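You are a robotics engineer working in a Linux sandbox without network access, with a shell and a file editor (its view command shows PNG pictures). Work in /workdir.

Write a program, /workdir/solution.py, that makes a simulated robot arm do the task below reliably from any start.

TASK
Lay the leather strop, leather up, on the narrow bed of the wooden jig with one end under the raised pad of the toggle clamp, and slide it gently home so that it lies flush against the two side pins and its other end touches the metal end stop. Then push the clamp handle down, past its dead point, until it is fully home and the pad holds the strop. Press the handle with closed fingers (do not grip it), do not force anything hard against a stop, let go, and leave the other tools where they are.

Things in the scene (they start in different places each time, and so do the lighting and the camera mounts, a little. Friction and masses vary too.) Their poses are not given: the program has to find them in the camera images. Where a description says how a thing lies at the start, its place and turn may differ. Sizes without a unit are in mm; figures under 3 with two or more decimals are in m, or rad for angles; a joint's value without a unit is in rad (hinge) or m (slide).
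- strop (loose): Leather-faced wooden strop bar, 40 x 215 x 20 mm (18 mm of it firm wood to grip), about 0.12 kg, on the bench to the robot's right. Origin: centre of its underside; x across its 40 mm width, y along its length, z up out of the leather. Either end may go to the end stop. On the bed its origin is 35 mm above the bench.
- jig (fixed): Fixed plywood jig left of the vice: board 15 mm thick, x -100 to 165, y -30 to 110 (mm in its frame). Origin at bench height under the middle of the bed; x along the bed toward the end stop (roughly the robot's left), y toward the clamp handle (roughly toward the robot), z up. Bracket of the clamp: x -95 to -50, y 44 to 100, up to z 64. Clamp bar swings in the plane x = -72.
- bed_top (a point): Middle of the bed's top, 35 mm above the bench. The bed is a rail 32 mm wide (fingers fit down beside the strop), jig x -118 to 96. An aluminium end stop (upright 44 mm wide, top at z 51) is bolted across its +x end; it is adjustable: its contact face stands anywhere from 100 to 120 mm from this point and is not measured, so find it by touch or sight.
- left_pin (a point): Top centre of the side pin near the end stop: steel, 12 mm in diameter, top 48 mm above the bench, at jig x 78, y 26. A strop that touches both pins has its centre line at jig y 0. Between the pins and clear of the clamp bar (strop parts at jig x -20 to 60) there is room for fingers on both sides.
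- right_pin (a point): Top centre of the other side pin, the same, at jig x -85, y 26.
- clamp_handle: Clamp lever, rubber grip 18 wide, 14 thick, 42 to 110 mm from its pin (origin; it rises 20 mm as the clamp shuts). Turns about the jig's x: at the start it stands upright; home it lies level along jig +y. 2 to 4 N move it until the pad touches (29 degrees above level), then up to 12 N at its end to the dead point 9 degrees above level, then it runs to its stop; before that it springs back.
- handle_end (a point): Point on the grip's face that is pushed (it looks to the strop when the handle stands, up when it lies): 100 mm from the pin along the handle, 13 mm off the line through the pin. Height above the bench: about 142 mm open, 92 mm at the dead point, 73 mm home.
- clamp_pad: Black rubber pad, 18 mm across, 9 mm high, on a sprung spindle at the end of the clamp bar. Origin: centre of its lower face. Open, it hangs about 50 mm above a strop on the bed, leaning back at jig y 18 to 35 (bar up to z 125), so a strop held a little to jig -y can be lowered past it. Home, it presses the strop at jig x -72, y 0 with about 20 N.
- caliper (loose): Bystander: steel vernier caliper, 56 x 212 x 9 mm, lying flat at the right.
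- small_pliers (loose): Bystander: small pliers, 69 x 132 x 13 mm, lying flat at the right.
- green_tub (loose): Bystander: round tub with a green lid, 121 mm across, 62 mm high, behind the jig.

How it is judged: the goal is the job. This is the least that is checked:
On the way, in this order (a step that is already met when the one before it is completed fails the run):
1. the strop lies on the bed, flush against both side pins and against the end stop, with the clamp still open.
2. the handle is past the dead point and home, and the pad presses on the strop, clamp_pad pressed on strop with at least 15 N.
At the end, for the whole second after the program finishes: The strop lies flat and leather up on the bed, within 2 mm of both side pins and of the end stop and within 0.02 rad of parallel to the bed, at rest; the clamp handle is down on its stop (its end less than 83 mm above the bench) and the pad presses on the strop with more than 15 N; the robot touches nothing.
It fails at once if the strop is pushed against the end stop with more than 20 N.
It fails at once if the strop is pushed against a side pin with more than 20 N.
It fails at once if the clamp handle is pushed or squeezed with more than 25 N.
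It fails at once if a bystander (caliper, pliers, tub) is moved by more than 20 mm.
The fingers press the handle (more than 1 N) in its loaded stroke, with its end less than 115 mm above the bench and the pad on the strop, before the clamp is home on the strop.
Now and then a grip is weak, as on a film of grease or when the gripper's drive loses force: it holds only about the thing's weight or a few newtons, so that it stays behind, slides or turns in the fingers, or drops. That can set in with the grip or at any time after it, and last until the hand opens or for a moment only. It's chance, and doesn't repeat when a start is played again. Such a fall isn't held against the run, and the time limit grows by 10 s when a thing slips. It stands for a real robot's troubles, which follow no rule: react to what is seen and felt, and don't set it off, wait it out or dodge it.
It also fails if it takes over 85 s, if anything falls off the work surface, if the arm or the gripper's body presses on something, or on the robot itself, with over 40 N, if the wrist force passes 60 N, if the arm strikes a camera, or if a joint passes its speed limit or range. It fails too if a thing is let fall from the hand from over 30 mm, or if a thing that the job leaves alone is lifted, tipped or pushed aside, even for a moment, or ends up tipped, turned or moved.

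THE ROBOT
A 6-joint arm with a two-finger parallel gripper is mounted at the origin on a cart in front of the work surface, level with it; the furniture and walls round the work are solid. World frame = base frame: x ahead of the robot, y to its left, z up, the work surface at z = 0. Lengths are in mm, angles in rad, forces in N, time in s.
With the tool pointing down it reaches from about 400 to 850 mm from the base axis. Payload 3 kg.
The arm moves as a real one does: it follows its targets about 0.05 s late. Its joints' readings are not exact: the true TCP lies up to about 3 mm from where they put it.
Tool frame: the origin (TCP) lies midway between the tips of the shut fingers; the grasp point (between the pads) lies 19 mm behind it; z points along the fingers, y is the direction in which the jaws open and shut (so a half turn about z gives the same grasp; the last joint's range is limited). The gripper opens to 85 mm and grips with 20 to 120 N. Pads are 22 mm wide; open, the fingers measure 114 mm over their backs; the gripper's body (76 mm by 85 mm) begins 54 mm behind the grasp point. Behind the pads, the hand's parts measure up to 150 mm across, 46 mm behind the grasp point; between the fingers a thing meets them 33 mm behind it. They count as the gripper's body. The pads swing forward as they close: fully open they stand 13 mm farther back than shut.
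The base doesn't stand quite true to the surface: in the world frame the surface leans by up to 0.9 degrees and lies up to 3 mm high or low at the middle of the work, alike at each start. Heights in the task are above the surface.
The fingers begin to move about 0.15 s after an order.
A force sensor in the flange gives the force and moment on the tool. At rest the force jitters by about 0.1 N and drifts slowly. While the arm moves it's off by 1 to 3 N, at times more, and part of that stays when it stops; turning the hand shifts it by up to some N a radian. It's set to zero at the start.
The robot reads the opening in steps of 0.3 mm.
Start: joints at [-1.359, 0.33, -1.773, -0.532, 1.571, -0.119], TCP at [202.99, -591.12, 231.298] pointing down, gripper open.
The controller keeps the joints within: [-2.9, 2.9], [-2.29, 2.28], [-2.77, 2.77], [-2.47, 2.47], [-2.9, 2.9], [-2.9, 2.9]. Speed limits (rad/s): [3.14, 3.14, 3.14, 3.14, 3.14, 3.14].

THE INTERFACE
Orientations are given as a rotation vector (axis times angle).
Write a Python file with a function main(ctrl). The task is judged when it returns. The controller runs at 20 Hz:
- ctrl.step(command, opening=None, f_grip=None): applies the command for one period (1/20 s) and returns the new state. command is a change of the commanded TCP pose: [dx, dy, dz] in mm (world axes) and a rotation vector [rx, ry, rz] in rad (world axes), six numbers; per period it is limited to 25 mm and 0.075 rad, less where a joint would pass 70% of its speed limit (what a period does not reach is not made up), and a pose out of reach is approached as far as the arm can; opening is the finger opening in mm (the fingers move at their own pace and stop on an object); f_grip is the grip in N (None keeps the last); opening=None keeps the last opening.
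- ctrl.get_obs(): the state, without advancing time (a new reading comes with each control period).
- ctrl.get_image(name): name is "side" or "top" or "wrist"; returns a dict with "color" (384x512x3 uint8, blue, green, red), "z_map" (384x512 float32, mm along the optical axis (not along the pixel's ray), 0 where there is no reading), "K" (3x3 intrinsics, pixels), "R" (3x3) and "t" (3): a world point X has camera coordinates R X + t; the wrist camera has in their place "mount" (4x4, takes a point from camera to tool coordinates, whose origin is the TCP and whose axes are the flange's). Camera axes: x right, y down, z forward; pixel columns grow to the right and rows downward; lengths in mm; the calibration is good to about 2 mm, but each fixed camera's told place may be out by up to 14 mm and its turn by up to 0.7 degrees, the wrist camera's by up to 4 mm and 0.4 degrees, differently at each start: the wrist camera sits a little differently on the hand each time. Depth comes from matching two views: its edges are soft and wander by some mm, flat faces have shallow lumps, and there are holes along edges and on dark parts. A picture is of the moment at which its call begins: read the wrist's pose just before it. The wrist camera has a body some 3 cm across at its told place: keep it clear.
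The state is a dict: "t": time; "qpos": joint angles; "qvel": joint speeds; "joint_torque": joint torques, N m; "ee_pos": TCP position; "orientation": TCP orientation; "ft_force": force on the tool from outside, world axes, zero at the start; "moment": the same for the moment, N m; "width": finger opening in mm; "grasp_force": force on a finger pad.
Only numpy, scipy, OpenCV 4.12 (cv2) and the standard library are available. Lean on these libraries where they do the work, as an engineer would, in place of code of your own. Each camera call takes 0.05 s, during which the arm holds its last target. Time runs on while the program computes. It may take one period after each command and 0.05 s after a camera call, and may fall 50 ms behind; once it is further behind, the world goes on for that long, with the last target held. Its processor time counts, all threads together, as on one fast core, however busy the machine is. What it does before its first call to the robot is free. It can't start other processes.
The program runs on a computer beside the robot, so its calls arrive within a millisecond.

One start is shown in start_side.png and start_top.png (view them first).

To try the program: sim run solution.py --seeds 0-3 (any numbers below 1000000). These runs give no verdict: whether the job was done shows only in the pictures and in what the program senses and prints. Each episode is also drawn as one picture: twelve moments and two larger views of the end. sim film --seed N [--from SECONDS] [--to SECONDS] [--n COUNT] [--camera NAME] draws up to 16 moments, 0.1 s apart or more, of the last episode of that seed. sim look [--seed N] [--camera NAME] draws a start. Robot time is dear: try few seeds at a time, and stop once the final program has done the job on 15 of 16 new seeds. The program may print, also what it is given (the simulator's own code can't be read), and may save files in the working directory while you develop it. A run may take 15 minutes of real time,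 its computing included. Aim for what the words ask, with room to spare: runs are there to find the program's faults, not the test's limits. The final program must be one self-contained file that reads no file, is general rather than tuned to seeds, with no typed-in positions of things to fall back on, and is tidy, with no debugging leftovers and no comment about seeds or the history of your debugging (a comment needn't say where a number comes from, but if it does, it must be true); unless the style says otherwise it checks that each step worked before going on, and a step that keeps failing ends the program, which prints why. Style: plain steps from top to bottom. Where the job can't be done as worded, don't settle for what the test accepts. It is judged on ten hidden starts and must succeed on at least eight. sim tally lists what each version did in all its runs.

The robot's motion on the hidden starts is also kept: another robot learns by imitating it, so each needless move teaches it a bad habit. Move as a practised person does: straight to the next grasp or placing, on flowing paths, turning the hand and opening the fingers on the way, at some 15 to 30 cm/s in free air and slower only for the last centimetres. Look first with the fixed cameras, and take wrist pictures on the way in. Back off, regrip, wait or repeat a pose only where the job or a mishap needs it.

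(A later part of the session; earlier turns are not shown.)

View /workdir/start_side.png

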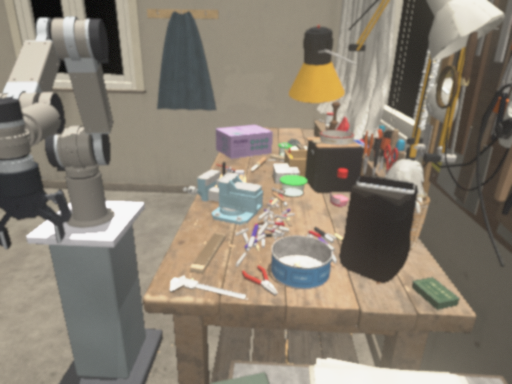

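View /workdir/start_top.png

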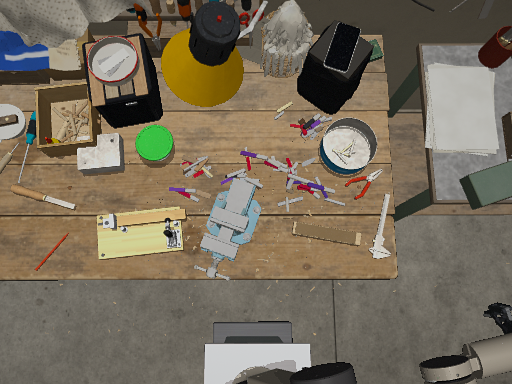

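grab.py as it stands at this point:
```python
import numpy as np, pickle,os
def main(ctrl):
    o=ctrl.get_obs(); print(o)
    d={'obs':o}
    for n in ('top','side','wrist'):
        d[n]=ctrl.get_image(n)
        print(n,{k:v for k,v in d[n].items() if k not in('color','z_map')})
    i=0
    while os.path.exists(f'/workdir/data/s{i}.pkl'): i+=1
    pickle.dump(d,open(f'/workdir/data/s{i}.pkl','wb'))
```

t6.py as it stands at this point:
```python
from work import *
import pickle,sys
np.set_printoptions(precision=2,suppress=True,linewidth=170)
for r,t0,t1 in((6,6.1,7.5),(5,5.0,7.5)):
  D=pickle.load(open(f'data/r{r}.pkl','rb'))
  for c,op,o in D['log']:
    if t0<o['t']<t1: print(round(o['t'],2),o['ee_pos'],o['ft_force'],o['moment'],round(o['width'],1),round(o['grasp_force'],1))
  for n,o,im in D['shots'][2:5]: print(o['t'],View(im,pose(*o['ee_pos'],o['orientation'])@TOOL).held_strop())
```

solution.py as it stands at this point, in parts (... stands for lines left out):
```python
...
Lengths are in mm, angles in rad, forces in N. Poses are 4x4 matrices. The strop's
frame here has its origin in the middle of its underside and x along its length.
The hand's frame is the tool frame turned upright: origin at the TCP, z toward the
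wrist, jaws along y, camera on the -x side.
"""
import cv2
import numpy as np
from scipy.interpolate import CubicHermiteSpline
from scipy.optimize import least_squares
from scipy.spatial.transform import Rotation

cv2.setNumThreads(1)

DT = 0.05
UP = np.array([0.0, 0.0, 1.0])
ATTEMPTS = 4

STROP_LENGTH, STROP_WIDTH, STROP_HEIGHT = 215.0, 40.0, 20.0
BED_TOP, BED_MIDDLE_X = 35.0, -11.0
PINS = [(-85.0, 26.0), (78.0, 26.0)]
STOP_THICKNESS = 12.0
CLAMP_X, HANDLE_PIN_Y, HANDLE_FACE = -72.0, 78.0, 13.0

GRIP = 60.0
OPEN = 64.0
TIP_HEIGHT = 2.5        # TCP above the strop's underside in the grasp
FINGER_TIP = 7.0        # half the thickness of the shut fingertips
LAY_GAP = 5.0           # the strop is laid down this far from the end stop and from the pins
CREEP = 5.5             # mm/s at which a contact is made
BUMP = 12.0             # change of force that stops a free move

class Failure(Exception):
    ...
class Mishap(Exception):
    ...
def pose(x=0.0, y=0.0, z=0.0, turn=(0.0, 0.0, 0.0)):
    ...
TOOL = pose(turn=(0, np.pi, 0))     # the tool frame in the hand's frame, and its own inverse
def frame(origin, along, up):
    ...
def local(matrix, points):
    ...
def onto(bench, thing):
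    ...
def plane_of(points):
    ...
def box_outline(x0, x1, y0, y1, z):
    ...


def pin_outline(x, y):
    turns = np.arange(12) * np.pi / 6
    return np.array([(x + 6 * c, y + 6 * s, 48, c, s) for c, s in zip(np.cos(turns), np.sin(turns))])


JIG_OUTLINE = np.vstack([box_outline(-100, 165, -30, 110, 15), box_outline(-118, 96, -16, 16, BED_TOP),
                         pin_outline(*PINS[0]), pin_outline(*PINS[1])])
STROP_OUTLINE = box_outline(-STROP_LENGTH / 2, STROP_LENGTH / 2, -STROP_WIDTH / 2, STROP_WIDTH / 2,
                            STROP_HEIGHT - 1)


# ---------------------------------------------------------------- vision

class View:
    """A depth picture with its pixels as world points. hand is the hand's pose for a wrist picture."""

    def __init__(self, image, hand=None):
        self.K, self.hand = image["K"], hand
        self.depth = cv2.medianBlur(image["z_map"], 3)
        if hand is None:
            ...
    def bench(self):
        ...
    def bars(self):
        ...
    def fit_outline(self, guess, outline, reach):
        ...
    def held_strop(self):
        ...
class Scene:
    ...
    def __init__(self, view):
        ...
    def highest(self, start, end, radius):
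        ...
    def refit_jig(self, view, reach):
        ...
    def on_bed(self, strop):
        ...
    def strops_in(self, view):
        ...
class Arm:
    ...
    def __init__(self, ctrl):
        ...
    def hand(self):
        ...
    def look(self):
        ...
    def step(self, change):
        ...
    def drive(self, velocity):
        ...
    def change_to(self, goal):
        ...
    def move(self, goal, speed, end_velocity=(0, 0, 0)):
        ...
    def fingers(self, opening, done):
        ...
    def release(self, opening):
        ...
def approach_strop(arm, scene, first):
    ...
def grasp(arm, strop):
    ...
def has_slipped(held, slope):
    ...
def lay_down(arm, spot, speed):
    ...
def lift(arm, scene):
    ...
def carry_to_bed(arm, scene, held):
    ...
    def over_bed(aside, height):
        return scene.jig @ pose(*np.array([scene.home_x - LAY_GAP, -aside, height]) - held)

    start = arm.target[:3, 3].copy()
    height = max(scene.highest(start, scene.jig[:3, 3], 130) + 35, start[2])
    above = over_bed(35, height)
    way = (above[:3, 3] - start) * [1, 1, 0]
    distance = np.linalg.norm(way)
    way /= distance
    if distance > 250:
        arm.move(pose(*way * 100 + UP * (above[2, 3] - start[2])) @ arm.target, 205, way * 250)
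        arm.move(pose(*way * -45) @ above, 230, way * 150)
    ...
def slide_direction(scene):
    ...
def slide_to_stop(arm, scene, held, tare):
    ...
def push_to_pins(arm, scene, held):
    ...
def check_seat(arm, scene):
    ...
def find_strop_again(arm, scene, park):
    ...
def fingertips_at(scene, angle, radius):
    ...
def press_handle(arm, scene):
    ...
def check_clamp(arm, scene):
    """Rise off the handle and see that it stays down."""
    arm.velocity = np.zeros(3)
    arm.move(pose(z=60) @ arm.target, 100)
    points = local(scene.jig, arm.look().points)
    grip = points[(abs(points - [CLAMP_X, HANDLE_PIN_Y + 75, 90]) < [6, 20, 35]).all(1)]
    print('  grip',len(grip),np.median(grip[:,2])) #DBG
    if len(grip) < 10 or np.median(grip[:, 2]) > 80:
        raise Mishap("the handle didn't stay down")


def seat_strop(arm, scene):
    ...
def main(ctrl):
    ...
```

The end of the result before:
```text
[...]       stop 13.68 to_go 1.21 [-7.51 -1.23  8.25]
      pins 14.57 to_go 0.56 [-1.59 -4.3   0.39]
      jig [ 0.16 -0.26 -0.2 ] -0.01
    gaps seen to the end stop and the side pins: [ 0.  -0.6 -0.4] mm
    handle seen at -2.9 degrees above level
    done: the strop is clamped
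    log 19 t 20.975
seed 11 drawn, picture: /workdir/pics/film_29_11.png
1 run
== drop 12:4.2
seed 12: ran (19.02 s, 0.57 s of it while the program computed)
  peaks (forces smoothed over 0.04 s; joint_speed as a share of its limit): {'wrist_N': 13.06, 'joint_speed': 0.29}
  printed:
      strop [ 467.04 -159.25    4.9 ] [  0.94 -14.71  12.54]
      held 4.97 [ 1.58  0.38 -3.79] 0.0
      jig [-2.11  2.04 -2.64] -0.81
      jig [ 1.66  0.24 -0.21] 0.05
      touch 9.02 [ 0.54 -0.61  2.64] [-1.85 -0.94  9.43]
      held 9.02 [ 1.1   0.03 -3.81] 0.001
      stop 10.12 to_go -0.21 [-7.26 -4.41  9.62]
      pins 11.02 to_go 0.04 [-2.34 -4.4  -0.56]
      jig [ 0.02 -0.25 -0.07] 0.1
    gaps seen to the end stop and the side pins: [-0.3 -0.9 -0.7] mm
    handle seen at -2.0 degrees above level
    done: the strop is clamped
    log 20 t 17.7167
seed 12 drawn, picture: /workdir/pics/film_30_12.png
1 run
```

```bash
cd /workdir; python3 - <<'E'
s=open('work.py').read()
a='''    arm.release(room)
    arm.move(arm.target @ pose(z=30), 60)
'''
assert a in s
s=s.replace(a,a+"    arm.move(place @ pose(z=65), 100)\n")
open('work.py','w').write(s)
E
cat > hook1.py <<'E'

import time
_sw=sits_well;cnt=[0]
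def sits_well(h,s):
    cnt[0]+=1
    return _sw(h,s) and cnt[0]!=2
_ft=fingertips_at;once=[0]
def fingertips_at(scene,a):
    if a<np.radians(19) and not once[0]:
        once[0]=1;raise Mishap('test')
    return _ft(scene,a)
_step=Rec.step;_gi=Rec.get_image
def gi(s,n):
    im=_gi(s,n);s.t0=time.process_time();return im
def step(s,*a):
    if getattr(s,'t0',None): print('  cpu',round(time.process_time()-s.t0,3));s.t0=None
    return _step(s,*a)
Rec.step=step;Rec.get_image=gi
E
cat > hook2.py <<'E'

_g=grasp;once=[0]
def grasp(arm,strop,speed,width=STROP_WIDTH):
    if not once[0]: strop=strop@pose(14);once[0]=1
    _g(arm,strop,speed,width)
_step=Rec.step
def step(s,cmd,opening=None,f_grip=None):
    o=s.c.get_obs()
    if not hasattr(s,'tg') and o['grasp_force']>40: s.tg=o['t']
    if hasattr(s,'tg') and 2.6<o['t']-s.tg<2.67 and opening==0: opening=39.7
    return _step(s,cmd,opening,f_grip)
Rec.step=step
E
cat work.py dev.py hook1.py > d1.py; cat work.py dev.py hook2.py > d2.py; sim run d1.py --seeds 13 | grep -v '^        [psh]'; sim run d2.py --seeds 14 | grep -v '^        [psh]'
python3 - <<'E'
import pickle,numpy as np
np.set_printoptions(linewidth=200,suppress=True)
D=pickle.load(open('/workdir/data/r20.pkl','rb'))
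P=np.array([o['ee_pos'] for c,op,o in D['log']]);T=np.array([o['t'] for c,op,o in D['log']])
print(np.round(np.linalg.norm(np.diff(P,axis=0),axis=1)/np.diff(T)).astype(int));print([(round(a,2),round(b,2)) for a,b in zip(T,np.diff(T)) if b>.06])
E
```

```text
seed 13: ran (1.41 s, 0.06 s of it while the program computed)
  peaks (forces smoothed over 0.04 s; joint_speed as a share of its limit): {'wrist_N': 0.02, 'joint_speed': 0.0}
  printed:
    stopped: the top camera doesn't show both the jig and the strop
    log 21 t 0.1083
1 run
seed 14: ran (19.62 s, 0.12 s of it while the program computed)
  peaks (forces smoothed over 0.04 s; joint_speed as a share of its limit): {'wrist_N': 15.74, 'joint_speed': 0.39}
  printed:
      strop [ 419.71 -127.47    3.13] [ -0.46 -13.83   1.31]
      held 4.72 [-11.41   1.47  -3.43] -0.0
      jig [-4.15 -8.48  1.16] -1.12
      jig [ 1.12  0.14 -0.05] -0.04
      touch 9.18 [-0.12 -0.22 -0.03] [ 0.21 -0.34  3.78]
      held 9.18 [-11.45  -0.07  -3.57] 0.001
      stop 10.97 to_go -3.72 [-8.43 -3.1  13.15]
      pins 11.62 to_go -0.01 [-0.54 -4.35  1.62]
      jig [-0.09  0.05  0.08] 0.02
    gaps seen to the end stop and the side pins: [-1.5 -0.2 -0.7] mm
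    handle seen at -2.2 degrees above level
    done: the strop is clamped
    log 22 t 18.325
seed 14 drawn, picture: /workdir/pics/film_32_14.png
1 run
[  0  26  70  89 114 137 155 171 187 202 217 231 244 256 267 277 286 294 301 307 311 315 317 319 319 319 317 314 307 299 296 292 286 278 269 258 247 235 223 210 196 183 169 156 144 135  78 108 131
 137 136 136 135 133 131 128 127 124 119 112 103  84  68  57  46  32  18  12  10   8   6   5  13   2   1  29  61  98 124 140 148 161 175 182 185 110 165 211 221 221 221 222 222 222 221 221 222 224
 228 235 244 251 254 257 258 258 258 258 258 257 256 254 252 249 246 242 238 234 229 223 218 211 205 197 190 181 174 175 105 131 151 163 142 128 127 152 164 166 168 167 165 160  94 115 143 139 129
 121 113 105  97  94  88  79  67  56  45  32  20  12   6   5  10   2   1   3   7   7   7   7   7   7   7   7   7   7   7   7   7   7   7   7   1   1   1   0   0   0  10   9  24  26  24  14  14   9
   6   6   7   7   9   4   2   7   3   1   7   4   9  33  70  66  76  95 110 119 124 127 131  90 107 128 120 118 121 123 125 128 133 133 131 126 119 111 107  97  82  71  65  64  65  71  77  81  83
  82  80  77  65  62  68  76  68  66  71  72  67  65  66  66  64  63  61  59  56  54  50  46  41  36  31  25  27  33  29  24  25  22  18  18  20  16  14  15  17  18  17  15  15  16  16  17  17  18
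  18  19  22  25  30  35  40  42  43  44  44  44  45  42  39  33  26  20  15  12  10   9   9  10  10   9  10  10  10  10   5  11  54  85 121 143 148 142 127 101  67]
[(np.float64(2.97), np.float64(0.1)), (np.float64(4.97), np.float64(0.1)), (np.float64(7.17), np.float64(0.1)), (np.float64(7.92), np.float64(0.1)), (np.float64(11.82), np.float64(0.1))]
```

```bash
cd /workdir; cat > t12.py <<'E'
from work import *
import pickle
D=pickle.load(open('data/r21.pkl','rb'));im=D['shots'][0][2]
v=View(im);h=cv2.medianBlur(v.grid[...,2].copy(),3);b=v.bench();print([(f[:3,3].round(),local(b,f[:3,3])[2].round(1),w.round(1)) for f,w in v.bars()],b[:3,2:])
w=np.s_[160:300,60:420]
cv2.imwrite('a.png',cv2.resize(np.vstack([im['color'][w],cv2.applyColorMap(np.clip(h*4+40,0,255).astype(np.uint8),cv2.COLORMAP_TURBO)[w],(np.dstack([relief(h)<6]*3).astype(np.uint8)*255)[w]]),None,fx=3,fy=3,interpolation=0))
E
python3 t12.py
```

View /workdir/a.png

```text
[(array([ 513., -186.,   25.]), np.float64(18.6), np.float64(37.3))] [[-2.78371156e-04  0.00000000e+00]
 [ 5.27924386e-03  0.00000000e+00]
 [ 9.99986026e-01  4.87285450e+00]]
```

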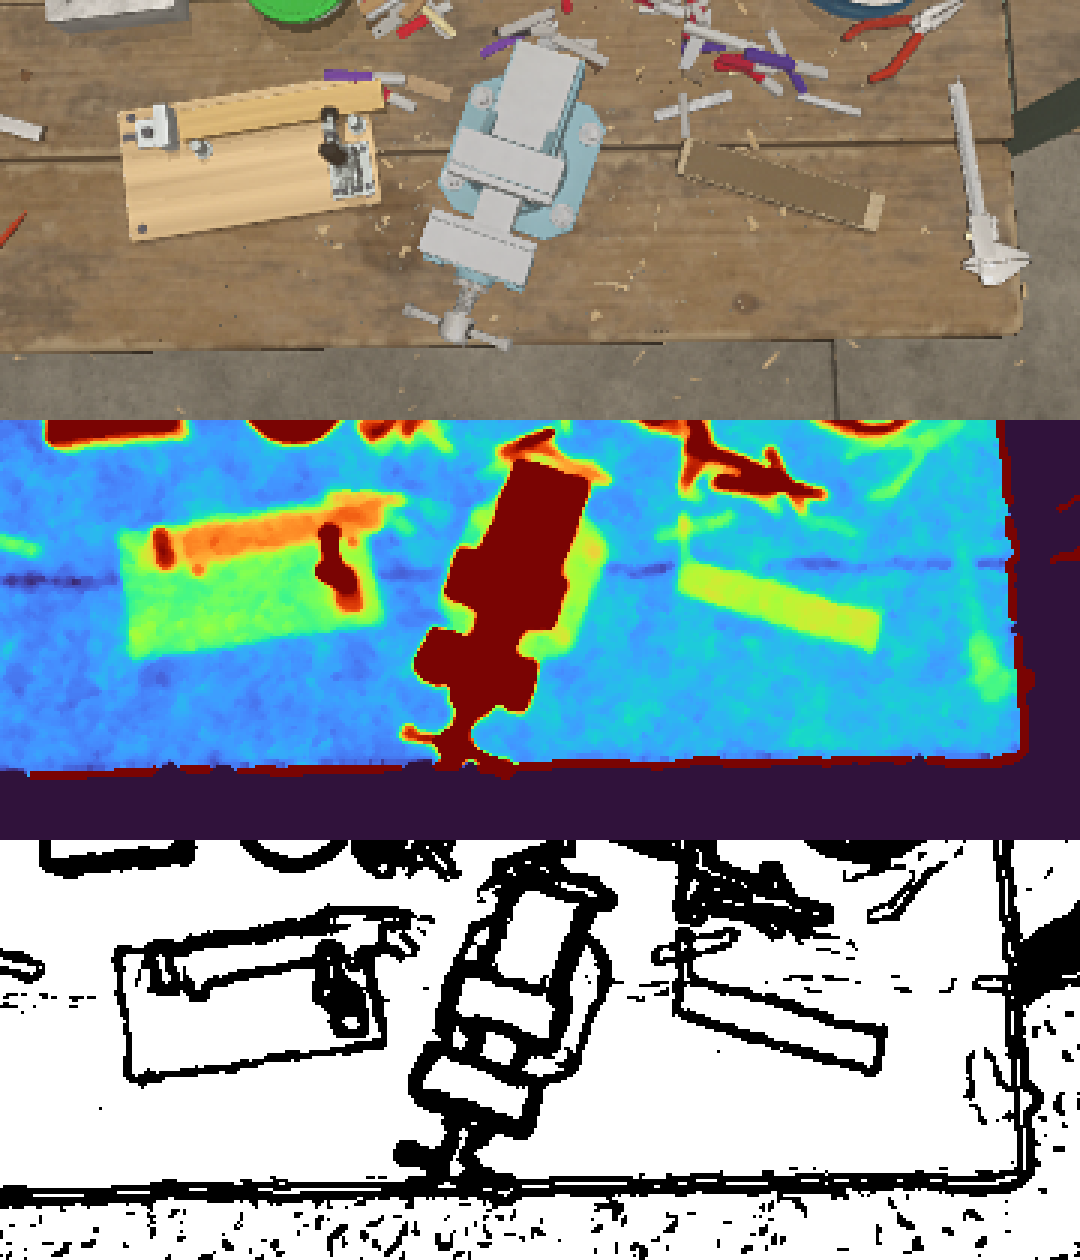

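```bash
cd /workdir; python3 - <<'E'
s=open('work.py').read()
def rep(a,b):
    global s
    assert s.count(a)==1,a
    s=s.replace(a,b)
def fn(name,nxt,new):
    global s
    a=s.index(name);b=s.index(nxt,a);s=s[:a]+new+s[b:]
rep("BED_TOP, BED_MIDDLE_X = 35.0, -11.0","BED_TOP = 35.0")
rep('''CLAMP_X, HANDLE''','''# Boxes as x0, x1, y0, y1, top.
STROP = (-STROP_LENGTH / 2, STROP_LENGTH / 2, -STROP_WIDTH / 2, STROP_WIDTH / 2, STROP_HEIGHT - 1)
BOARD, BED, CLAMP = (-100, 165, -30, 110, 15), (-118, 96, -16, 16, BED_TOP), (-84, -60, 24, 90, 55)
CLAMP_X, HANDLE''')
rep("GRIP = 60.0\n","CELL = 5.0              # of the top camera's height map\n\nGRIP = 60.0\n")
fn("JIG_OUTLINE = ","\n\n# ---------------------------------------------------------------- vision",'''def templates(boxes, degrees):
    """Height templates of a thing made of boxes, turned by each of the angles: (yaw, heights, mask, origin cell)."""
    cells = np.arange(-45, 46) * CELL
    result = []
    for yaw in np.radians(degrees):
        x = np.add.outer(cells * np.cos(yaw), cells * np.sin(yaw))
        y = np.add.outer(-cells * np.sin(yaw), cells * np.cos(yaw))
        heights, mask = np.zeros((2, *x.shape), np.float32)
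        for x0, x1, y0, y1, top in boxes:
            outside = np.maximum.reduce([x0 - x, x - x1, y0 - y, y - y1])
            heights[outside < 0], mask[outside < 14] = top, 1
        left, upper, cols, rows = cv2.boundingRect(mask.astype(np.uint8))
        window = np.s_[upper:upper + rows, left:left + cols]
        result.append((yaw, heights[window].copy(), mask[window].copy(), (45 - upper, 45 - left)))
    return result


JIG_TEMPLATES = templates([BOARD, BED, CLAMP], range(66, 115, 4))
STROP_TEMPLATES = templates([STROP], range(0, 180, 6))
JIG_OUTLINE = np.vstack([box_outline(*BOARD), box_outline(*BED), pin_outline(*PINS[0]), pin_outline(*PINS[1])])
STROP_OUTLINE = box_outline(*STROP)
STROP_OUTLINE = STROP_OUTLINE[STROP_OUTLINE[:, 3] < 1]      # the leading end can merge with the end stop
''')
rep("def bars(self, crease=np.inf):","def bars(self, crease):")
rep('''    def bars(''','''    def height_map(self, bench):
        """Heights above the bench on a grid over the arm's reach, and the place of the grid's first cell."""
        corner, shape = np.array([300, -450]), (80, 220)
        points = local(bench, self.points[(self.points[:, 0] > 280) & (self.points[:, 0] < 720)])
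        cells = np.rint((points[:, :2] - corner) / CELL).astype(int)
        inside = ((cells >= 0) & (cells < shape)).all(1)
        index = np.ravel_multi_index(cells[inside].T, shape)
        total = np.bincount(index, np.clip(points[inside, 2], 0, 55), np.prod(shape))
        count = np.bincount(index, minlength=np.prod(shape))
        return (total / np.maximum(count, 1)).reshape(shape).astype(np.float32), corner

    def bars(''')
fn("        bars = [(face, local(bench","        self.top_error = np.zeros",'''        heights, corner = view.height_map(bench)

        def find(name, turned_templates, outline):
            matches = []
            for yaw, template, mask, origin in turned_templates:
                misfit, _, (col, row), _ = cv2.minMaxLoc(cv2.matchTemplate(heights, template, cv2.TM_SQDIFF, mask=mask))
                matches.append((misfit / mask.sum(), yaw, *corner + CELL * np.add(origin, (row, col))))
            misfit, yaw, x, y = min(matches)
            found = view.fit_outline(bench @ pose(x, y, 0, UP * yaw), outline, 10)
            print('  ',name,round(misfit,1),found is not None and (found[:3,3],np.degrees(yaw).round(),np.degrees(np.arctan2(found[1,0],found[0,0])).round(1))) #DBG
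            if misfit > 100 or found is None:
                raise Failure(f"the top camera doesn't show the {name}")
            return found

        self.jig = find("jig", JIG_TEMPLATES, JIG_OUTLINE)
        self.strop = self.first_place = find("strop", STROP_TEMPLATES, STROP_OUTLINE)
''')
rep("heights[(abs(local(strop, view.grid)","heights[(abs(local(self.strop, view.grid)")
rep("        self.other_bars -= self.top_error\n","")
rep('''                known = (abs(self.other_bars - face[:3, 3]) < [22, 22, 11]).all(1).any()
                if local(bench, face[:3, 3])[2] > 17 and width > 14 and not known:
''','''                spots = [(face @ pose(x))[:3, 3] for x in (-80, -40, 0, 40, 80)]
                before = np.median([self.highest(spot, spot, 4) for spot in spots])
                if local(bench, face[:3, 3])[2] > max(before + 9, 15) and width > 14:
''')
fn("    seen = [strop for strop, _ in scene","\n\ndef close_on",'''    strop = onto(view.bench(), scene.strop)
    for reach in (30, 4):
        strop = view.fit_outline(strop, STROP_OUTLINE, reach)
        if strop is None:
            raise Mishap("the wrist camera doesn't show the strop where it was expected")
    print('  strop',strop[:3,3],strop[:3,3]-scene.strop[:3,3]) #DBG
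    scene.correct_top_camera(strop)
''')
open('work.py','w').write(s)
E
sim run grab.py --seeds 100-123 | tail -1
cat > t13.py <<'E'
from work import *
import pickle,time,glob
np.set_printoptions(precision=1,suppress=True,linewidth=200)
V=lambda n,o,im:View(im,pose(*o['ee_pos'],o['orientation'])@TOOL if n=='wrist' else None)
for i in range(32):
    t=time.process_time();sc=Scene(View(pickle.load(open(f'data/s{i}.pkl','rb'))['top']));print(i,round(sc.home_x+107.5,1),round(time.process_time()-t,2))
E
python3 t13.py | paste - - - | sed 's/np.float64//g;s/array//g'
cat > t14.py <<'E'
from work import *
import pickle,time,glob
np.set_printoptions(precision=1,suppress=True,linewidth=200)
V=lambda n,o,im:View(im,pose(*o['ee_pos'],o['orientation'])@TOOL if n=='wrist' else None)
for r in (3,4,5,6,7,8,9,10,11,12,15,19,20,21,22):
  D=pickle.load(open(f'data/r{r}.pkl','rb'));sc=Scene(View(D['shots'][0][2]))
  if r==21: continue
  t=time.process_time();v=V(*D['shots'][1]);s=onto(v.bench(),sc.strop)
  for reach in(30,4): s=v.fit_outline(s,STROP_OUTLINE,reach)
  t=time.process_time()-t;sc.correct_top_camera(s)
  print(r,round(t,3),local(s,sc.strops_in(v)[0][0][:3,3]),[[(f[:3,3],w) for f,w in sc.strops_in(V(*x))] for x in D['shots'][2:5] if x[0]=='wrist' and x[1]['width']>50])
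E
python3 t14.py | grep -v '^   '
```

```text
24 run
   jig 64.8 (([501.6, 323.1,   1.8]), (94.0), (93.3))	   strop 21.2 (([ 416.2, -139.3,    6.4]), (72.0), (69.9))	0 111.4 1.05
   jig 66.6 (([464. , 340.4,   5. ]), (94.0), (91.6))	   strop 25.4 (([ 490.9, -238.3,   14. ]), (96.0), (93.7))	1 101.8 0.93
   jig 67.6 (([479.5, 345.8,  -4. ]), (94.0), (92.6))	   strop 17.0 (([ 410.3, -185. ,   -3.8]), (78.0), (76.8))	2 115.8 0.93
   jig 65.4 (([558.5, 393.9,   4.7]), (86.0), (85.8))	   strop 24.1 (([ 514.8, -165.9,    7. ]), (96.0), (93.6))	3 102.3 0.97
   jig 65.1 (([543.8, 325.5, -14.8]), (82.0), (82.9))	   strop 20.3 (([ 441.7, -230.6,   -9.8]), (108.0), (106.6))	4 111.5 1.46
   jig 70.9 (([531.3, 349.6, -14.8]), (86.0), (85.9))	   strop 22.7 (([ 408.1, -163.4,   -9.4]), (96.0), (93.2))	5 100.4 0.93
   jig 69.9 (([522.7, 297.6,   2.8]), (90.0), (88.8))	   strop 17.4 (([ 493.6, -234.2,   11. ]), (66.0), (65.5))	6 119.5 0.92
   jig 59.9 (([538. , 336.9,  -3.1]), (86.0), (85.8))	   strop 19.2 (([ 440.1, -205. ,    0.6]), (54.0), (53.0))	7 105.2 1.2
   jig 74.0 (([524.7, 375.8,   4.8]), (82.0), (83.5))	   strop 23.2 (([ 422.6, -217. ,    7.3]), (102.0), (99.2))	8 106.9 1.05
   jig 77.5 (([581.6, 344.5,  -4.3]), (90.0), (91.6))	   strop 20.0 (([ 472.9, -165.3,    2.8]), (120.0), (121.3))	9 108.8 1.04
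   jig 71.4 (([537.9, 380.4,  -3. ]), (98.0), (98.2))	   strop 20.1 (([ 437.7, -200.6,   -3.4]), (66.0), (64.3))	10 100.1 0.95
   jig 68.7 (([467.7, 346.8,  -6.9]), (82.0), (81.9))	   strop 19.8 (([ 484.4, -232.8,    1. ]), (90.0), (89.3))	11 120.0 0.98
   jig 64.0 (([519.7, 334.3, -15.5]), (86.0), (84.1))	   strop 14.7 (([ 478.1, -147.7,  -10.9]), (96.0), (97.3))	12 107.5 0.92
   jig 67.2 (([488.3, 287. , -14.2]), (86.0), (86.5))	   strop 22.7 (([ 468.2, -225.1,   -5.1]), (120.0), (117.6))	13 112.4 0.9
   jig 61.1 (([537.2, 320.4,  -2.4]), (90.0), (89.2))	   strop 19.1 (([ 469.6, -200.2,   -2.7]), (96.0), (94.2))	14 107.6 0.92
   jig 82.1 (([582.9, 324.2,  -8.3]), (90.0), (89.4))	   strop 21.3 (([ 465.7, -232.4,   -4. ]), (84.0), (82.9))	15 119.8 0.83
   jig 67.1 (([531.1, 319.3,  -1.6]), (90.0), (88.1))	   strop 16.7 (([ 407.2, -205.6,    7.6]), (84.0), (84.5))	16 103.9 0.89
   jig 74.8 (([555.8, 355. ,  -8.6]), (90.0), (89.6))	   strop 26.4 (([ 413. , -222.4,    1.7]), (90.0), (90.4))	17 105.7 0.87
   jig 71.2 (([480.4, 375.8,  -7.6]), (94.0), (93.7))	   strop 17.7 (([ 417.2, -154.3,    4.2]), (108.0), (108.7))	18 116.5 0.89
   jig 79.0 (([535.3, 287.7, -13.5]), (90.0), (92.4))	   strop 23.3 (([ 523.3, -246.2,   -6.7]), (96.0), (99.5))	19 114.8 1.0
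   jig 62.6 (([554.5, 366.4,   5. ]), (82.0), (81.9))	   strop 23.9 (([ 467.5, -184.4,    6.4]), (84.0), (81.3))	20 100.8 0.91
   jig 70.1 (([542.3, 347.7,  -5.5]), (90.0), (89.7))	   strop 16.6 (([ 490.9, -110.8,   -2.7]), (114.0), (112.8))	21 119.9 1.06
   jig 65.6 (([521.1, 336.1,  -5.1]), (82.0), (82.3))	   strop 17.3 (([ 428. , -242.5,    4.4]), (60.0), (59.1))	22 118.0 0.88
   jig 65.1 (([534.8, 365.2,  -1.9]), (82.0), (82.5))	   strop 27.4 (([ 385.8, -333.5,    9.7]), (72.0), (72.1))	23 116.7 0.97
   jig 68.0 (([484.4, 408.2,  -9.2]), (98.0), (98.1))	   strop 19.3 (([ 455.9, -218. ,   -5.8]), (78.0), (78.1))	24 111.0 1.15
   jig 60.6 (([520.1, 305.7,  -2.3]), (82.0), (82.5))	   strop 22.2 (([ 410.2, -170.6,    2.2]), (114.0), (116.2))	25 116.5 1.01
   jig 72.4 (([483. , 389.7,   0.9]), (86.0), (84.7))	   strop 21.8 (([ 496.2, -196.3,    2.5]), (96.0), (97.3))	26 114.6 1.1
   jig 65.0 (([499.3, 358. ,   0.6]), (86.0), (85.1))	   strop 22.6 (([ 506.7, -204.6,    6. ]), (72.0), (73.3))	27 111.0 1.08
   jig 64.0 (([537.4, 297.8, -12.7]), (94.0), (94.5))	   strop 18.0 (([ 429.5, -233. ,   -1.9]), (66.0), (66.9))	28 106.9 0.93
   jig 66.7 (([497.8, 340. ,   1.3]), (90.0), (90.7))	   strop 17.6 (([ 414.7, -200.9,   11.1]), (96.0), (94.3))	29 114.2 0.92
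   jig 69.7 (([489.7, 352.7,  -2.1]), (86.0), (84.0))	   strop 21.9 (([ 443.6, -158.7,    2.3]), (84.0), (81.6))	30 111.4 0.88
   jig 67.5 (([502.7, 402.2,   4.4]), (98.0), (98.4))	   strop 18.0 (([ 445.2, -138.8,    6.3]), (78.0), (79.3))	31 112.2 0.88
3 0.063 [-0.  -0.3 -0. ] []
4 0.05 [ 0.3  0.2 -0.2] []
5 0.05 [-1.3 -0.2 -0.1] []
6 0.038 [-1.6 -0.1 -0.2] []
7 0.014 [-0.2 -0.1 -0.1] [[(array([456.8, -35.6,  30.3]), 20.0)]]
8 0.051 [ 0.3 -0.2 -0.1] [[]]
9 0.049 [-1.4 -0.1 -0.1] [[(array([634.5, 127.6,  16.7]), 40.0)], [(array([635.6, 126. ,  16.6]), 40.0)]]
10 0.064 [-1.2 -0.1 -0.1] [[(array([594.9, 251.8,  18.5]), 20.0)]]
11 0.095 [-1.5 -0.1 -0.1] [[(array([597.4, 287. ,  -2.4]), 40.0)], [(array([597.3, 287.3,  -2.8]), 40.0)]]
12 0.042 [-0.5 -0.5 -0.1] [[(array([617.6, 343.4,  -3.9]), 40.0)]]
15 0.062 [-1.3 -0.1 -0.1] [[]]
19 0.078 [-1.  -0.3 -0.1] [[(array([ 452. , -218.6,    1.6]), 40.0)], [(array([ 453. , -218.2,    1.5]), 40.0)]]
20 0.049 [-1.8 -0.1 -0.1] []
22 0.081 [-0.4 -0.1 -0.1] []
```

```bash
cd /workdir; python3 - <<'E'
s=open('work.py').read()
def rep(a,b):
    global s
    assert s.count(a)==1,a
    s=s.replace(a,b)
def fn(name,nxt,new):
    global s
    a=s.index(name);b=s.index(nxt,a);s=s[:a]+new+s[b:]
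rep("from scipy.interpolate","from scipy import fft\nfrom scipy.interpolate")
rep("CELL = 5.0              # of the top camera's height map\n","MAP_CORNER, MAP_SHAPE, CELL = (220, -640), (108, 256), 5.0      # the top camera's height map\n")
fn("def templates","JIG_OUTLINE = ",'''class Template:
    """The heights of a thing made of boxes, with bare bench round it, at a number of turns."""

    def __init__(self, boxes, degrees):
        self.yaws = np.radians(degrees)
        rows, cols = np.meshgrid(*(fft.fftfreq(n, 1 / n) * CELL for n in MAP_SHAPE), indexing="ij")
        cos, sin = np.cos(self.yaws)[:, None, None], np.sin(self.yaws)[:, None, None]
        x, y = rows * cos + cols * sin, cols * cos - rows * sin
        heights, weights = np.zeros((2, *x.shape), np.float32)
        for x0, x1, y0, y1, top in boxes:
            outside = np.maximum.reduce([x0 - x, x - x1, y0 - y, y - y1])
            heights[outside < 0], weights[outside < 14] = top, 1
        weights /= weights.sum((1, 2), keepdims=True)
        self.spectra = fft.rfft2([weights, weights * heights]).conj()
        self.energy = (weights * heights ** 2).sum((1, 2), keepdims=True)

    def match(self, heights):
        """The best fit to a height map: its pose on the bench and its root mean square error."""
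        misfit = self.energy + fft.irfft2(fft.rfft2(heights ** 2) * self.spectra[0]
                                          - 2 * fft.rfft2(heights) * self.spectra[1])
        turn, *cell = np.unravel_index(misfit.argmin(), misfit.shape)
        return pose(*np.multiply(cell, CELL) + MAP_CORNER, 0, UP * self.yaws[turn]), np.sqrt(misfit.min())


JIG_TEMPLATE = Template([BOARD, BED, CLAMP], range(66, 115, 4))
STROP_TEMPLATE = Template([STROP], range(0, 180, 6))
''')
fn("    def height_map","    def bars",'''    def height_map(self, bench):
        """Mean heights above the bench, cut off at the height of the clamp's template."""
        points = local(bench, self.points)
        cells = np.rint((points[:, :2] - MAP_CORNER) / CELL).astype(int)
        inside = ((cells >= 0) & (cells < MAP_SHAPE)).all(1)
        index, size = np.ravel_multi_index(cells[inside].T, MAP_SHAPE), np.prod(MAP_SHAPE)
        total = np.bincount(index, np.clip(points[inside, 2], 0, CLAMP[-1]), size)
        return (total / np.bincount(index, minlength=size).clip(1)).reshape(MAP_SHAPE).astype(np.float32)

''')
fn("        heights, corner = view","            print('  ',name",'''        height_map = view.height_map(bench)

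        def find(name, template, outline):
            rough, misfit = template.match(height_map)
            found = view.fit_outline(bench @ rough, outline, 10)
''')
rep("np.degrees(yaw).round(),","")
rep("misfit > 100","misfit > 11")
rep("JIG_TEMPLATES","JIG_TEMPLATE");rep("STROP_TEMPLATES","STROP_TEMPLATE")
open('work.py','w').write(s)
E
python3 t13.py | paste - - - | sed 's/np.float64//g;s/array//g'
python3 -c "
import pickle,cv2,numpy as np
cv2.imwrite('a.png',np.vstack([cv2.resize(pickle.load(open(f'data/s{i}.pkl','rb'))['top']['color'][150:310,60:440],None,fx=3,fy=3) for i in (23,21,13)]))"
```

View /workdir/a.png

```text
   jig 8.1 (([501.6, 323.1,   1.8]), (93.3))	   strop 4.6 (([ 416.2, -139.3,    6.4]), (69.9))	0 111.4 0.27
   jig 8.2 (([464. , 340.4,   5. ]), (91.6))	   strop 5.0 (([ 490.9, -238.3,   14. ]), (93.7))	1 101.8 0.37
   jig 8.2 (([479.5, 345.8,  -4. ]), (92.6))	   strop 4.1 (([ 410.3, -185. ,   -3.8]), (76.8))	2 115.8 0.4
   jig 8.1 (([558.5, 393.9,   4.7]), (85.8))	   strop 4.9 (([ 514.8, -165.9,    7. ]), (93.6))	3 102.3 0.34
   jig 8.1 (([543.8, 325.5, -14.8]), (82.9))	   strop 4.5 (([ 441.7, -230.6,   -9.8]), (106.6))	4 111.5 0.32
   jig 8.4 (([531.3, 349.6, -14.8]), (85.9))	   strop 4.8 (([ 408.1, -163.4,   -9.4]), (93.2))	5 100.4 0.37
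   jig 8.4 (([522.7, 297.6,   2.8]), (88.8))	   strop 4.2 (([ 493.6, -234.2,   11. ]), (65.5))	6 119.5 0.35
   jig 7.7 (([538. , 336.9,  -3.1]), (85.8))	   strop 4.4 (([ 440.1, -205. ,    0.6]), (53.0))	7 105.2 0.34
   jig 8.6 (([524.7, 375.8,   4.8]), (83.5))	   strop 4.8 (([ 422.6, -217. ,    7.3]), (99.2))	8 106.9 0.35
   jig 8.8 (([581.6, 344.5,  -4.3]), (91.6))	   strop 4.5 (([ 472.9, -165.3,    2.8]), (121.3))	9 108.8 0.29
   jig 8.4 (([537.9, 380.4,  -3. ]), (98.2))	   strop 4.5 (([ 437.7, -200.6,   -3.4]), (64.3))	10 100.1 0.32
   jig 8.3 (([467.7, 346.8,  -6.9]), (81.9))	   strop 4.4 (([ 484.4, -232.8,    1. ]), (89.3))	11 120.0 0.35
   jig 8.0 (([519.7, 334.3, -15.5]), (84.1))	   strop 3.8 (([ 478.1, -147.7,  -10.9]), (97.3))	12 107.5 0.32
   jig 8.2 (([488.3, 287. , -14.2]), (86.5))	   strop 4.8 (([ 468.2, -225.1,   -5.1]), (117.6))	13 112.4 0.33
   jig 7.8 (([537.2, 320.4,  -2.4]), (89.2))	   strop 4.4 (([ 469.6, -200.2,   -2.7]), (94.2))	14 107.6 0.31
   jig 9.1 (([582.9, 324.2,  -8.3]), (89.4))	   strop 4.6 (([ 465.7, -232.4,   -4. ]), (82.9))	15 119.8 0.38
   jig 8.2 (([531.1, 319.3,  -1.6]), (88.1))	   strop 4.1 (([ 407.2, -205.6,    7.6]), (84.5))	16 103.9 0.38
   jig 8.6 (([555.8, 355. ,  -8.6]), (89.6))	   strop 5.1 (([ 413. , -222.4,    1.7]), (90.4))	17 105.7 0.37
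   jig 8.4 (([480.4, 375.8,  -7.6]), (93.7))	   strop 4.2 (([ 417.2, -154.3,    4.2]), (108.7))	18 116.5 0.44
   jig 8.9 (([535.3, 287.7, -13.5]), (92.4))	   strop 4.8 (([ 523.3, -246.2,   -6.7]), (99.5))	19 114.8 0.41
   jig 7.9 (([554.5, 366.4,   5. ]), (81.9))	   strop 4.9 (([ 467.5, -184.4,    6.4]), (81.3))	20 100.8 0.35
   jig 8.4 (([542.3, 347.7,  -5.5]), (89.7))	   strop 4.1 (([ 490.9, -110.8,   -2.7]), (112.8))	21 119.9 0.34
   jig 8.1 (([521.1, 336.1,  -5.1]), (82.3))	   strop 4.2 (([ 428. , -242.5,    4.4]), (59.1))	22 118.0 0.33
   jig 8.1 (([534.8, 365.2,  -1.9]), (82.5))	   strop 4.1 (([ 385.9, -333.8,    9.7]), (72.6))	23 116.7 0.35
   jig 8.2 (([484.4, 408.2,  -9.2]), (98.1))	   strop 4.4 (([ 455.9, -218. ,   -5.8]), (78.1))	24 111.0 0.33
   jig 7.8 (([520.1, 305.7,  -2.3]), (82.5))	   strop 4.7 (([ 410.2, -170.6,    2.2]), (116.2))	25 116.5 0.35
   jig 8.5 (([483. , 389.7,   0.9]), (84.7))	   strop 4.7 (([ 496.2, -196.3,    2.5]), (97.3))	26 114.6 0.37
   jig 8.1 (([499.3, 358. ,   0.6]), (85.1))	   strop 4.8 (([ 506.7, -204.6,    6. ]), (73.3))	27 111.0 0.3
   jig 8.0 (([537.4, 297.8, -12.7]), (94.5))	   strop 4.2 (([ 429.5, -233. ,   -1.9]), (66.9))	28 106.9 0.41
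   jig 8.2 (([497.8, 340. ,   1.3]), (90.7))	   strop 4.2 (([ 414.7, -200.9,   11.1]), (94.3))	29 114.2 0.54
   jig 8.4 (([489.7, 352.7,  -2.1]), (84.0))	   strop 4.7 (([ 443.6, -158.7,    2.3]), (81.6))	30 111.4 0.43
   jig 8.2 (([502.7, 402.2,   4.4]), (98.4))	   strop 4.2 (([ 445.2, -138.8,    6.3]), (79.3))	31 112.2 0.35
```

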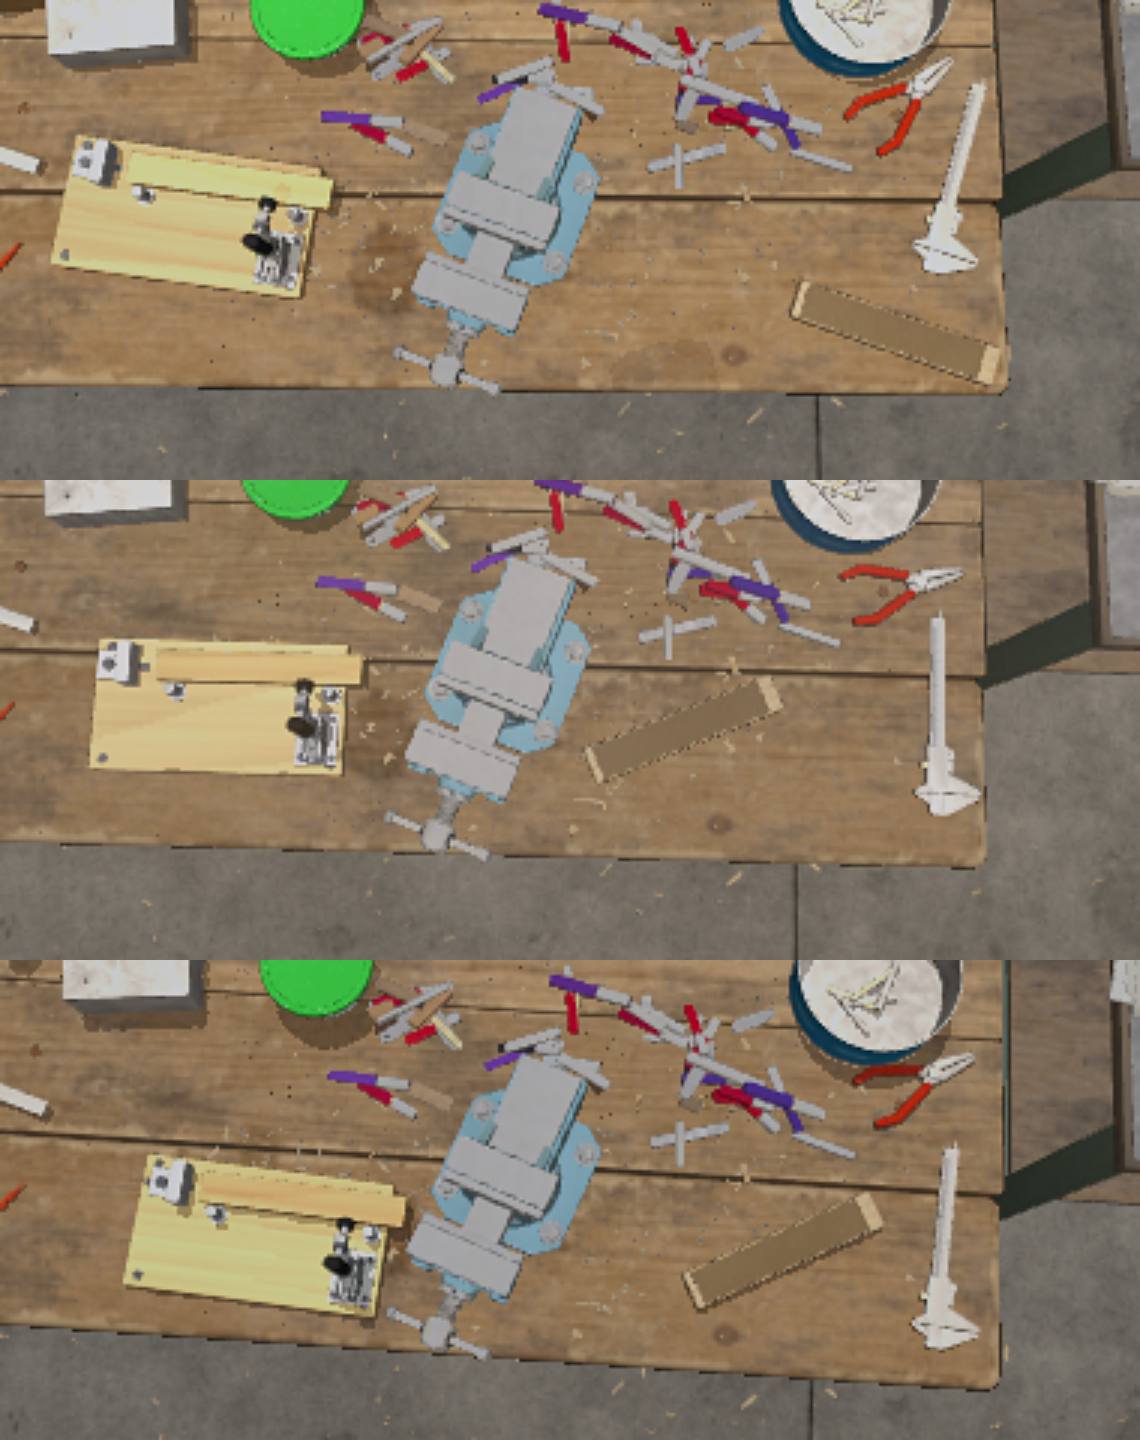

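```bash
cd /workdir; python3 - <<'E'
s=open('work.py').read()
def rep(a,b):
    global s
    assert s.count(a)==1,a
    s=s.replace(a,b)
rep("arm.move(pose(*way * 100 + rise) @ arm.target, 205, way * 250)","arm.move(pose(*way * 65 + rise) @ arm.target, 190, way * 200)")
rep("arm.move(pose(*way * -45) @ above, 230, way * 150)","arm.move(pose(*way * -35) @ above, 220, way * 130)")
rep("pose(scene.home_x - LAY_GAP, -aside, height + TIP_HEIGHT)","pose(scene.home_x, -aside, height + TIP_HEIGHT)")
open('work.py','w').write(s)
E
for s in 104 105 106 107 112 113 114 115 116; do f=$(sim look --seed $s --camera top | grep -o '/workdir[^ ]*png'); python3 -c "
import cv2,pickle,numpy as np
a=cv2.resize(cv2.imread('$f'),(512,384)).astype(float)
print($s,min((round(abs(a-pickle.load(open(f'data/s{i}.pkl','rb'))['top']['color']).mean(),1),i) for i in range(8,32)))"; done
```

```text
104 (np.float64(0.0), 12)
105 (np.float64(0.0), 14)
106 (np.float64(0.0), 15)
107 (np.float64(0.0), 13)
112 (np.float64(0.0), 20)
113 (np.float64(0.0), 21)
114 (np.float64(0.0), 23)
115 (np.float64(0.0), 22)
116 (np.float64(0.0), 24)
```

```bash
cd /workdir; cat work.py dev.py > d.py; cat work.py dev.py hook1.py > d1.py; sed -i 's/pose(14)/pose(25)/; s/2.6<o\[.t.\]-s.tg<2.67 and opening==0: opening=39.7/2.4<o["t"]-s.tg<2.52 and opening==0: opening=40.0/' hook2.py; cat work.py dev.py hook2.py > d2.py
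for s in 107 113 114; do sim run d.py --seeds $s | grep -v '^        [psh]'; done;  sim run d1.py --seeds 13 | grep -v '^        [psh]'; sim run d2.py --seeds 14 | grep -v '^        [psh]'
```

```text
seed 107: ran (18.8 s)
  peaks (forces smoothed over 0.04 s; joint_speed as a share of its limit): {'wrist_N': 9.46, 'joint_speed': 0.3}
  printed:
       jig 8.2 (array([488.3 , 286.96, -14.24]), np.float64(86.5))
       strop 4.8 (array([ 468.17, -225.1 ,   -5.08]), np.float64(117.6))
      strop [ 469.1  -214.58    1.46] [ 0.93 10.52  6.54]
      held 4.25 [ 0.19  1.58 -3.14] 0.001
      jig [-0.36 -1.67  5.11] 0.09
      jig [ 1.5  -0.35 -0.03] -0.19
      touch 9.0 [ 0.53  0.07 -0.18] [-1.34  0.36  5.61]
      held 9.0 [-0.08 -0.05 -3.24] -0.001
      stop 10.4 to_go 0.34 [-5.33 -1.63  6.64]
      pins 11.2 to_go -0.44 [-1.24 -4.38  0.41]
      jig [-0.06  0.34 -0.08] 0.1
    gaps seen to the end stop and the side pins: [-0.3 -0.6 -0.6] mm
    handle seen at -2.0 degrees above level
    done: the strop is clamped
    log 23 t 17.5
seed 107 drawn, picture: /workdir/pics/film_57_107.png
1 run
seed 113: ran (19.15 s)
  peaks (forces smoothed over 0.04 s; joint_speed as a share of its limit): {'wrist_N': 10.06, 'joint_speed': 0.29}
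  printed:
       jig 8.4 (array([542.34, 347.74,  -5.51]), np.float64(89.7))
       strop 4.1 (array([ 490.9 , -110.83,   -2.68]), np.float64(112.8))
      strop [ 478.7  -122.6     1.58] [-12.2  -11.78   4.26]
      held 4.7 [ 0.32  0.71 -3.63] 0.001
      jig [-0.39  1.52 -1.06] 0.27
      jig [ 1.09 -1.36  0.04] -0.06
      touch 9.35 [ 0.91  0.37 -0.03] [-0.25 -0.56  3.12]
      held 9.35 [ 0.3   0.17 -3.78] -0.0
      stop 10.45 to_go -0.16 [-7.63 -2.16  4.42]
      pins 11.25 to_go 0.75 [-0.52 -4.07 -1.48]
      jig [ 0.07 -0.02 -0.11] -0.03
    gaps seen to the end stop and the side pins: [ 0.1 -0.4 -0.6] mm
    handle seen at -3.2 degrees above level
    done: the strop is clamped
    log 24 t 17.85
seed 113 drawn, picture: /workdir/pics/film_58_113.png
1 run
seed 114: ran (19.2 s)
  peaks (forces smoothed over 0.04 s; joint_speed as a share of its limit): {'wrist_N': 10.04, 'joint_speed': 0.37}
  printed:
       jig 8.1 (array([534.84, 365.21,  -1.87]), np.float64(82.5))
       strop 4.1 (array([ 385.87, -333.83,    9.67]), np.float64(72.6))
      strop [ 402.76 -322.68    2.19] [16.89 11.15 -7.48]
      held 3.75 [ 1.33  0.55 -3.44] -0.002
      jig [ 2.15 -3.79  5.16] 0.18
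      jig [ 1.29 -0.47  0.03] -0.06
      touch 9.5 [ 0.03 -0.24 -0.3 ] [-1.7   0.46  4.49]
      held 9.5 [ 1.34 -0.15 -3.56] -0.002
      stop 10.65 to_go -0.83 [-3.42  1.18  1.05]
      pins 11.55 to_go -0.58 [-0.97 -4.78 -1.83]
      jig [ 0.3   0.11 -0.06] 0.04
    gaps seen to the end stop and the side pins: [ 1.  -0.4 -0.8] mm
    handle seen at -2.5 degrees above level
    done: the strop is clamped
    log 25 t 17.9
seed 114 drawn, picture: /workdir/pics/film_59_114.png
1 run
seed 13: ran (23.3 s)
  peaks (forces smoothed over 0.04 s; joint_speed as a share of its limit): {'wrist_N': 17.7, 'joint_speed': 0.32}
  printed:
       jig 8.3 (array([597.91, 340.5 ,   3.24]), np.float64(98.0))
       strop 4.0 (array([ 512.37, -185.33,    5.99]), np.float64(71.9))
      cpu 0.079
      strop [ 497.63 -197.56    4.02] [-14.75 -12.23  -1.98]
      cpu 0.02
      held 4.5 [ 1.09  2.64 -3.8 ] -0.0
      cpu 0.012
      jig [-1.01 -3.02 -2.13] -0.12
      cpu 0.012
      jig [ 1.21 -0.71  0.16] -0.01
      cpu 0.016
      touch 9.4 [ 0.02 -0.32 -0.12] [-1.99 -0.19  4.93]
      held 9.4 [ 1.07 -0.02 -3.88] -0.0
    9.4 s: the strop has slipped in the fingers, regripping it on the bed
      stop 12.6 to_go -1.61 [-7.07 -2.44 12.07]
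      pins 13.1 to_go 0.26 [-3.86 -3.57 -0.08]
      jig [ 0.48 -0.02  0.  ] -0.06
    gaps seen to the end stop and the side pins: [ 0.6 -0.8 -0.8] mm
      cpu 0.012
    17.5 s: test
    handle seen at 27.6 degrees above level
      cpu 0.004
    handle seen at -3.2 degrees above level
    done: the strop is clamped
    log 26 t 22.0
seed 13 drawn, picture: /workdir/pics/film_60_13.png
1 run
seed 14: ran (28.9 s)
  peaks (forces smoothed over 0.04 s; joint_speed as a share of its limit): {'wrist_N': 9.88, 'joint_speed': 0.42}
  printed:
       jig 8.7 (array([569.97, 365.17,  -4.16]), np.float64(96.7))
       strop 4.1 (array([ 420.45, -114.34,    1.82]), np.float64(112.8))
      strop [ 419.27 -126.89    3.22] [ -1.19 -12.55   1.4 ]
      held 4.6 [-11.68   1.52  -3.93] 0.003
      jig [-4.61 -9.19  1.15] -0.66
      jig [ 0.25  0.18 -0.  ] -0.32
    10.7 s: the strop has slipped in the fingers, regripping it on the bed
    13.3 s: the end stop wasn't felt
      pins 14.3 to_go -0.19 [ 0.13 -4.48 -2.16]
      jig [0.3  0.04 0.06] 0.17
    15.1 s: the strop isn't seen lying on the bed
      found [576.7  361.46  32.91] [0.01 0.01 1.  ] 40.0 [-6.34 -0.   -0.  ]
      jig [ 0.6  -0.23 -0.11] 0.05
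      touch 18.95 [-0.66 -0.12 -0.07] [-1.83  0.36  5.69]
      held 18.95 [ 0.51  0.2  -2.76] 0.001
      stop 20.15 to_go 0.37 [-6.17 -1.27  7.43]
      pins 21.05 to_go -0.18 [ 0.11 -3.99 -0.17]
      jig [-0.3   0.19  0.08] 0.07
    gaps seen to the end stop and the side pins: [-0.5 -0.6 -0.6] mm
    handle seen at -2.2 degrees above level
    done: the strop is clamped
    log 27 t 27.6
seed 14 drawn, picture: /workdir/pics/film_61_14.png
1 run
```

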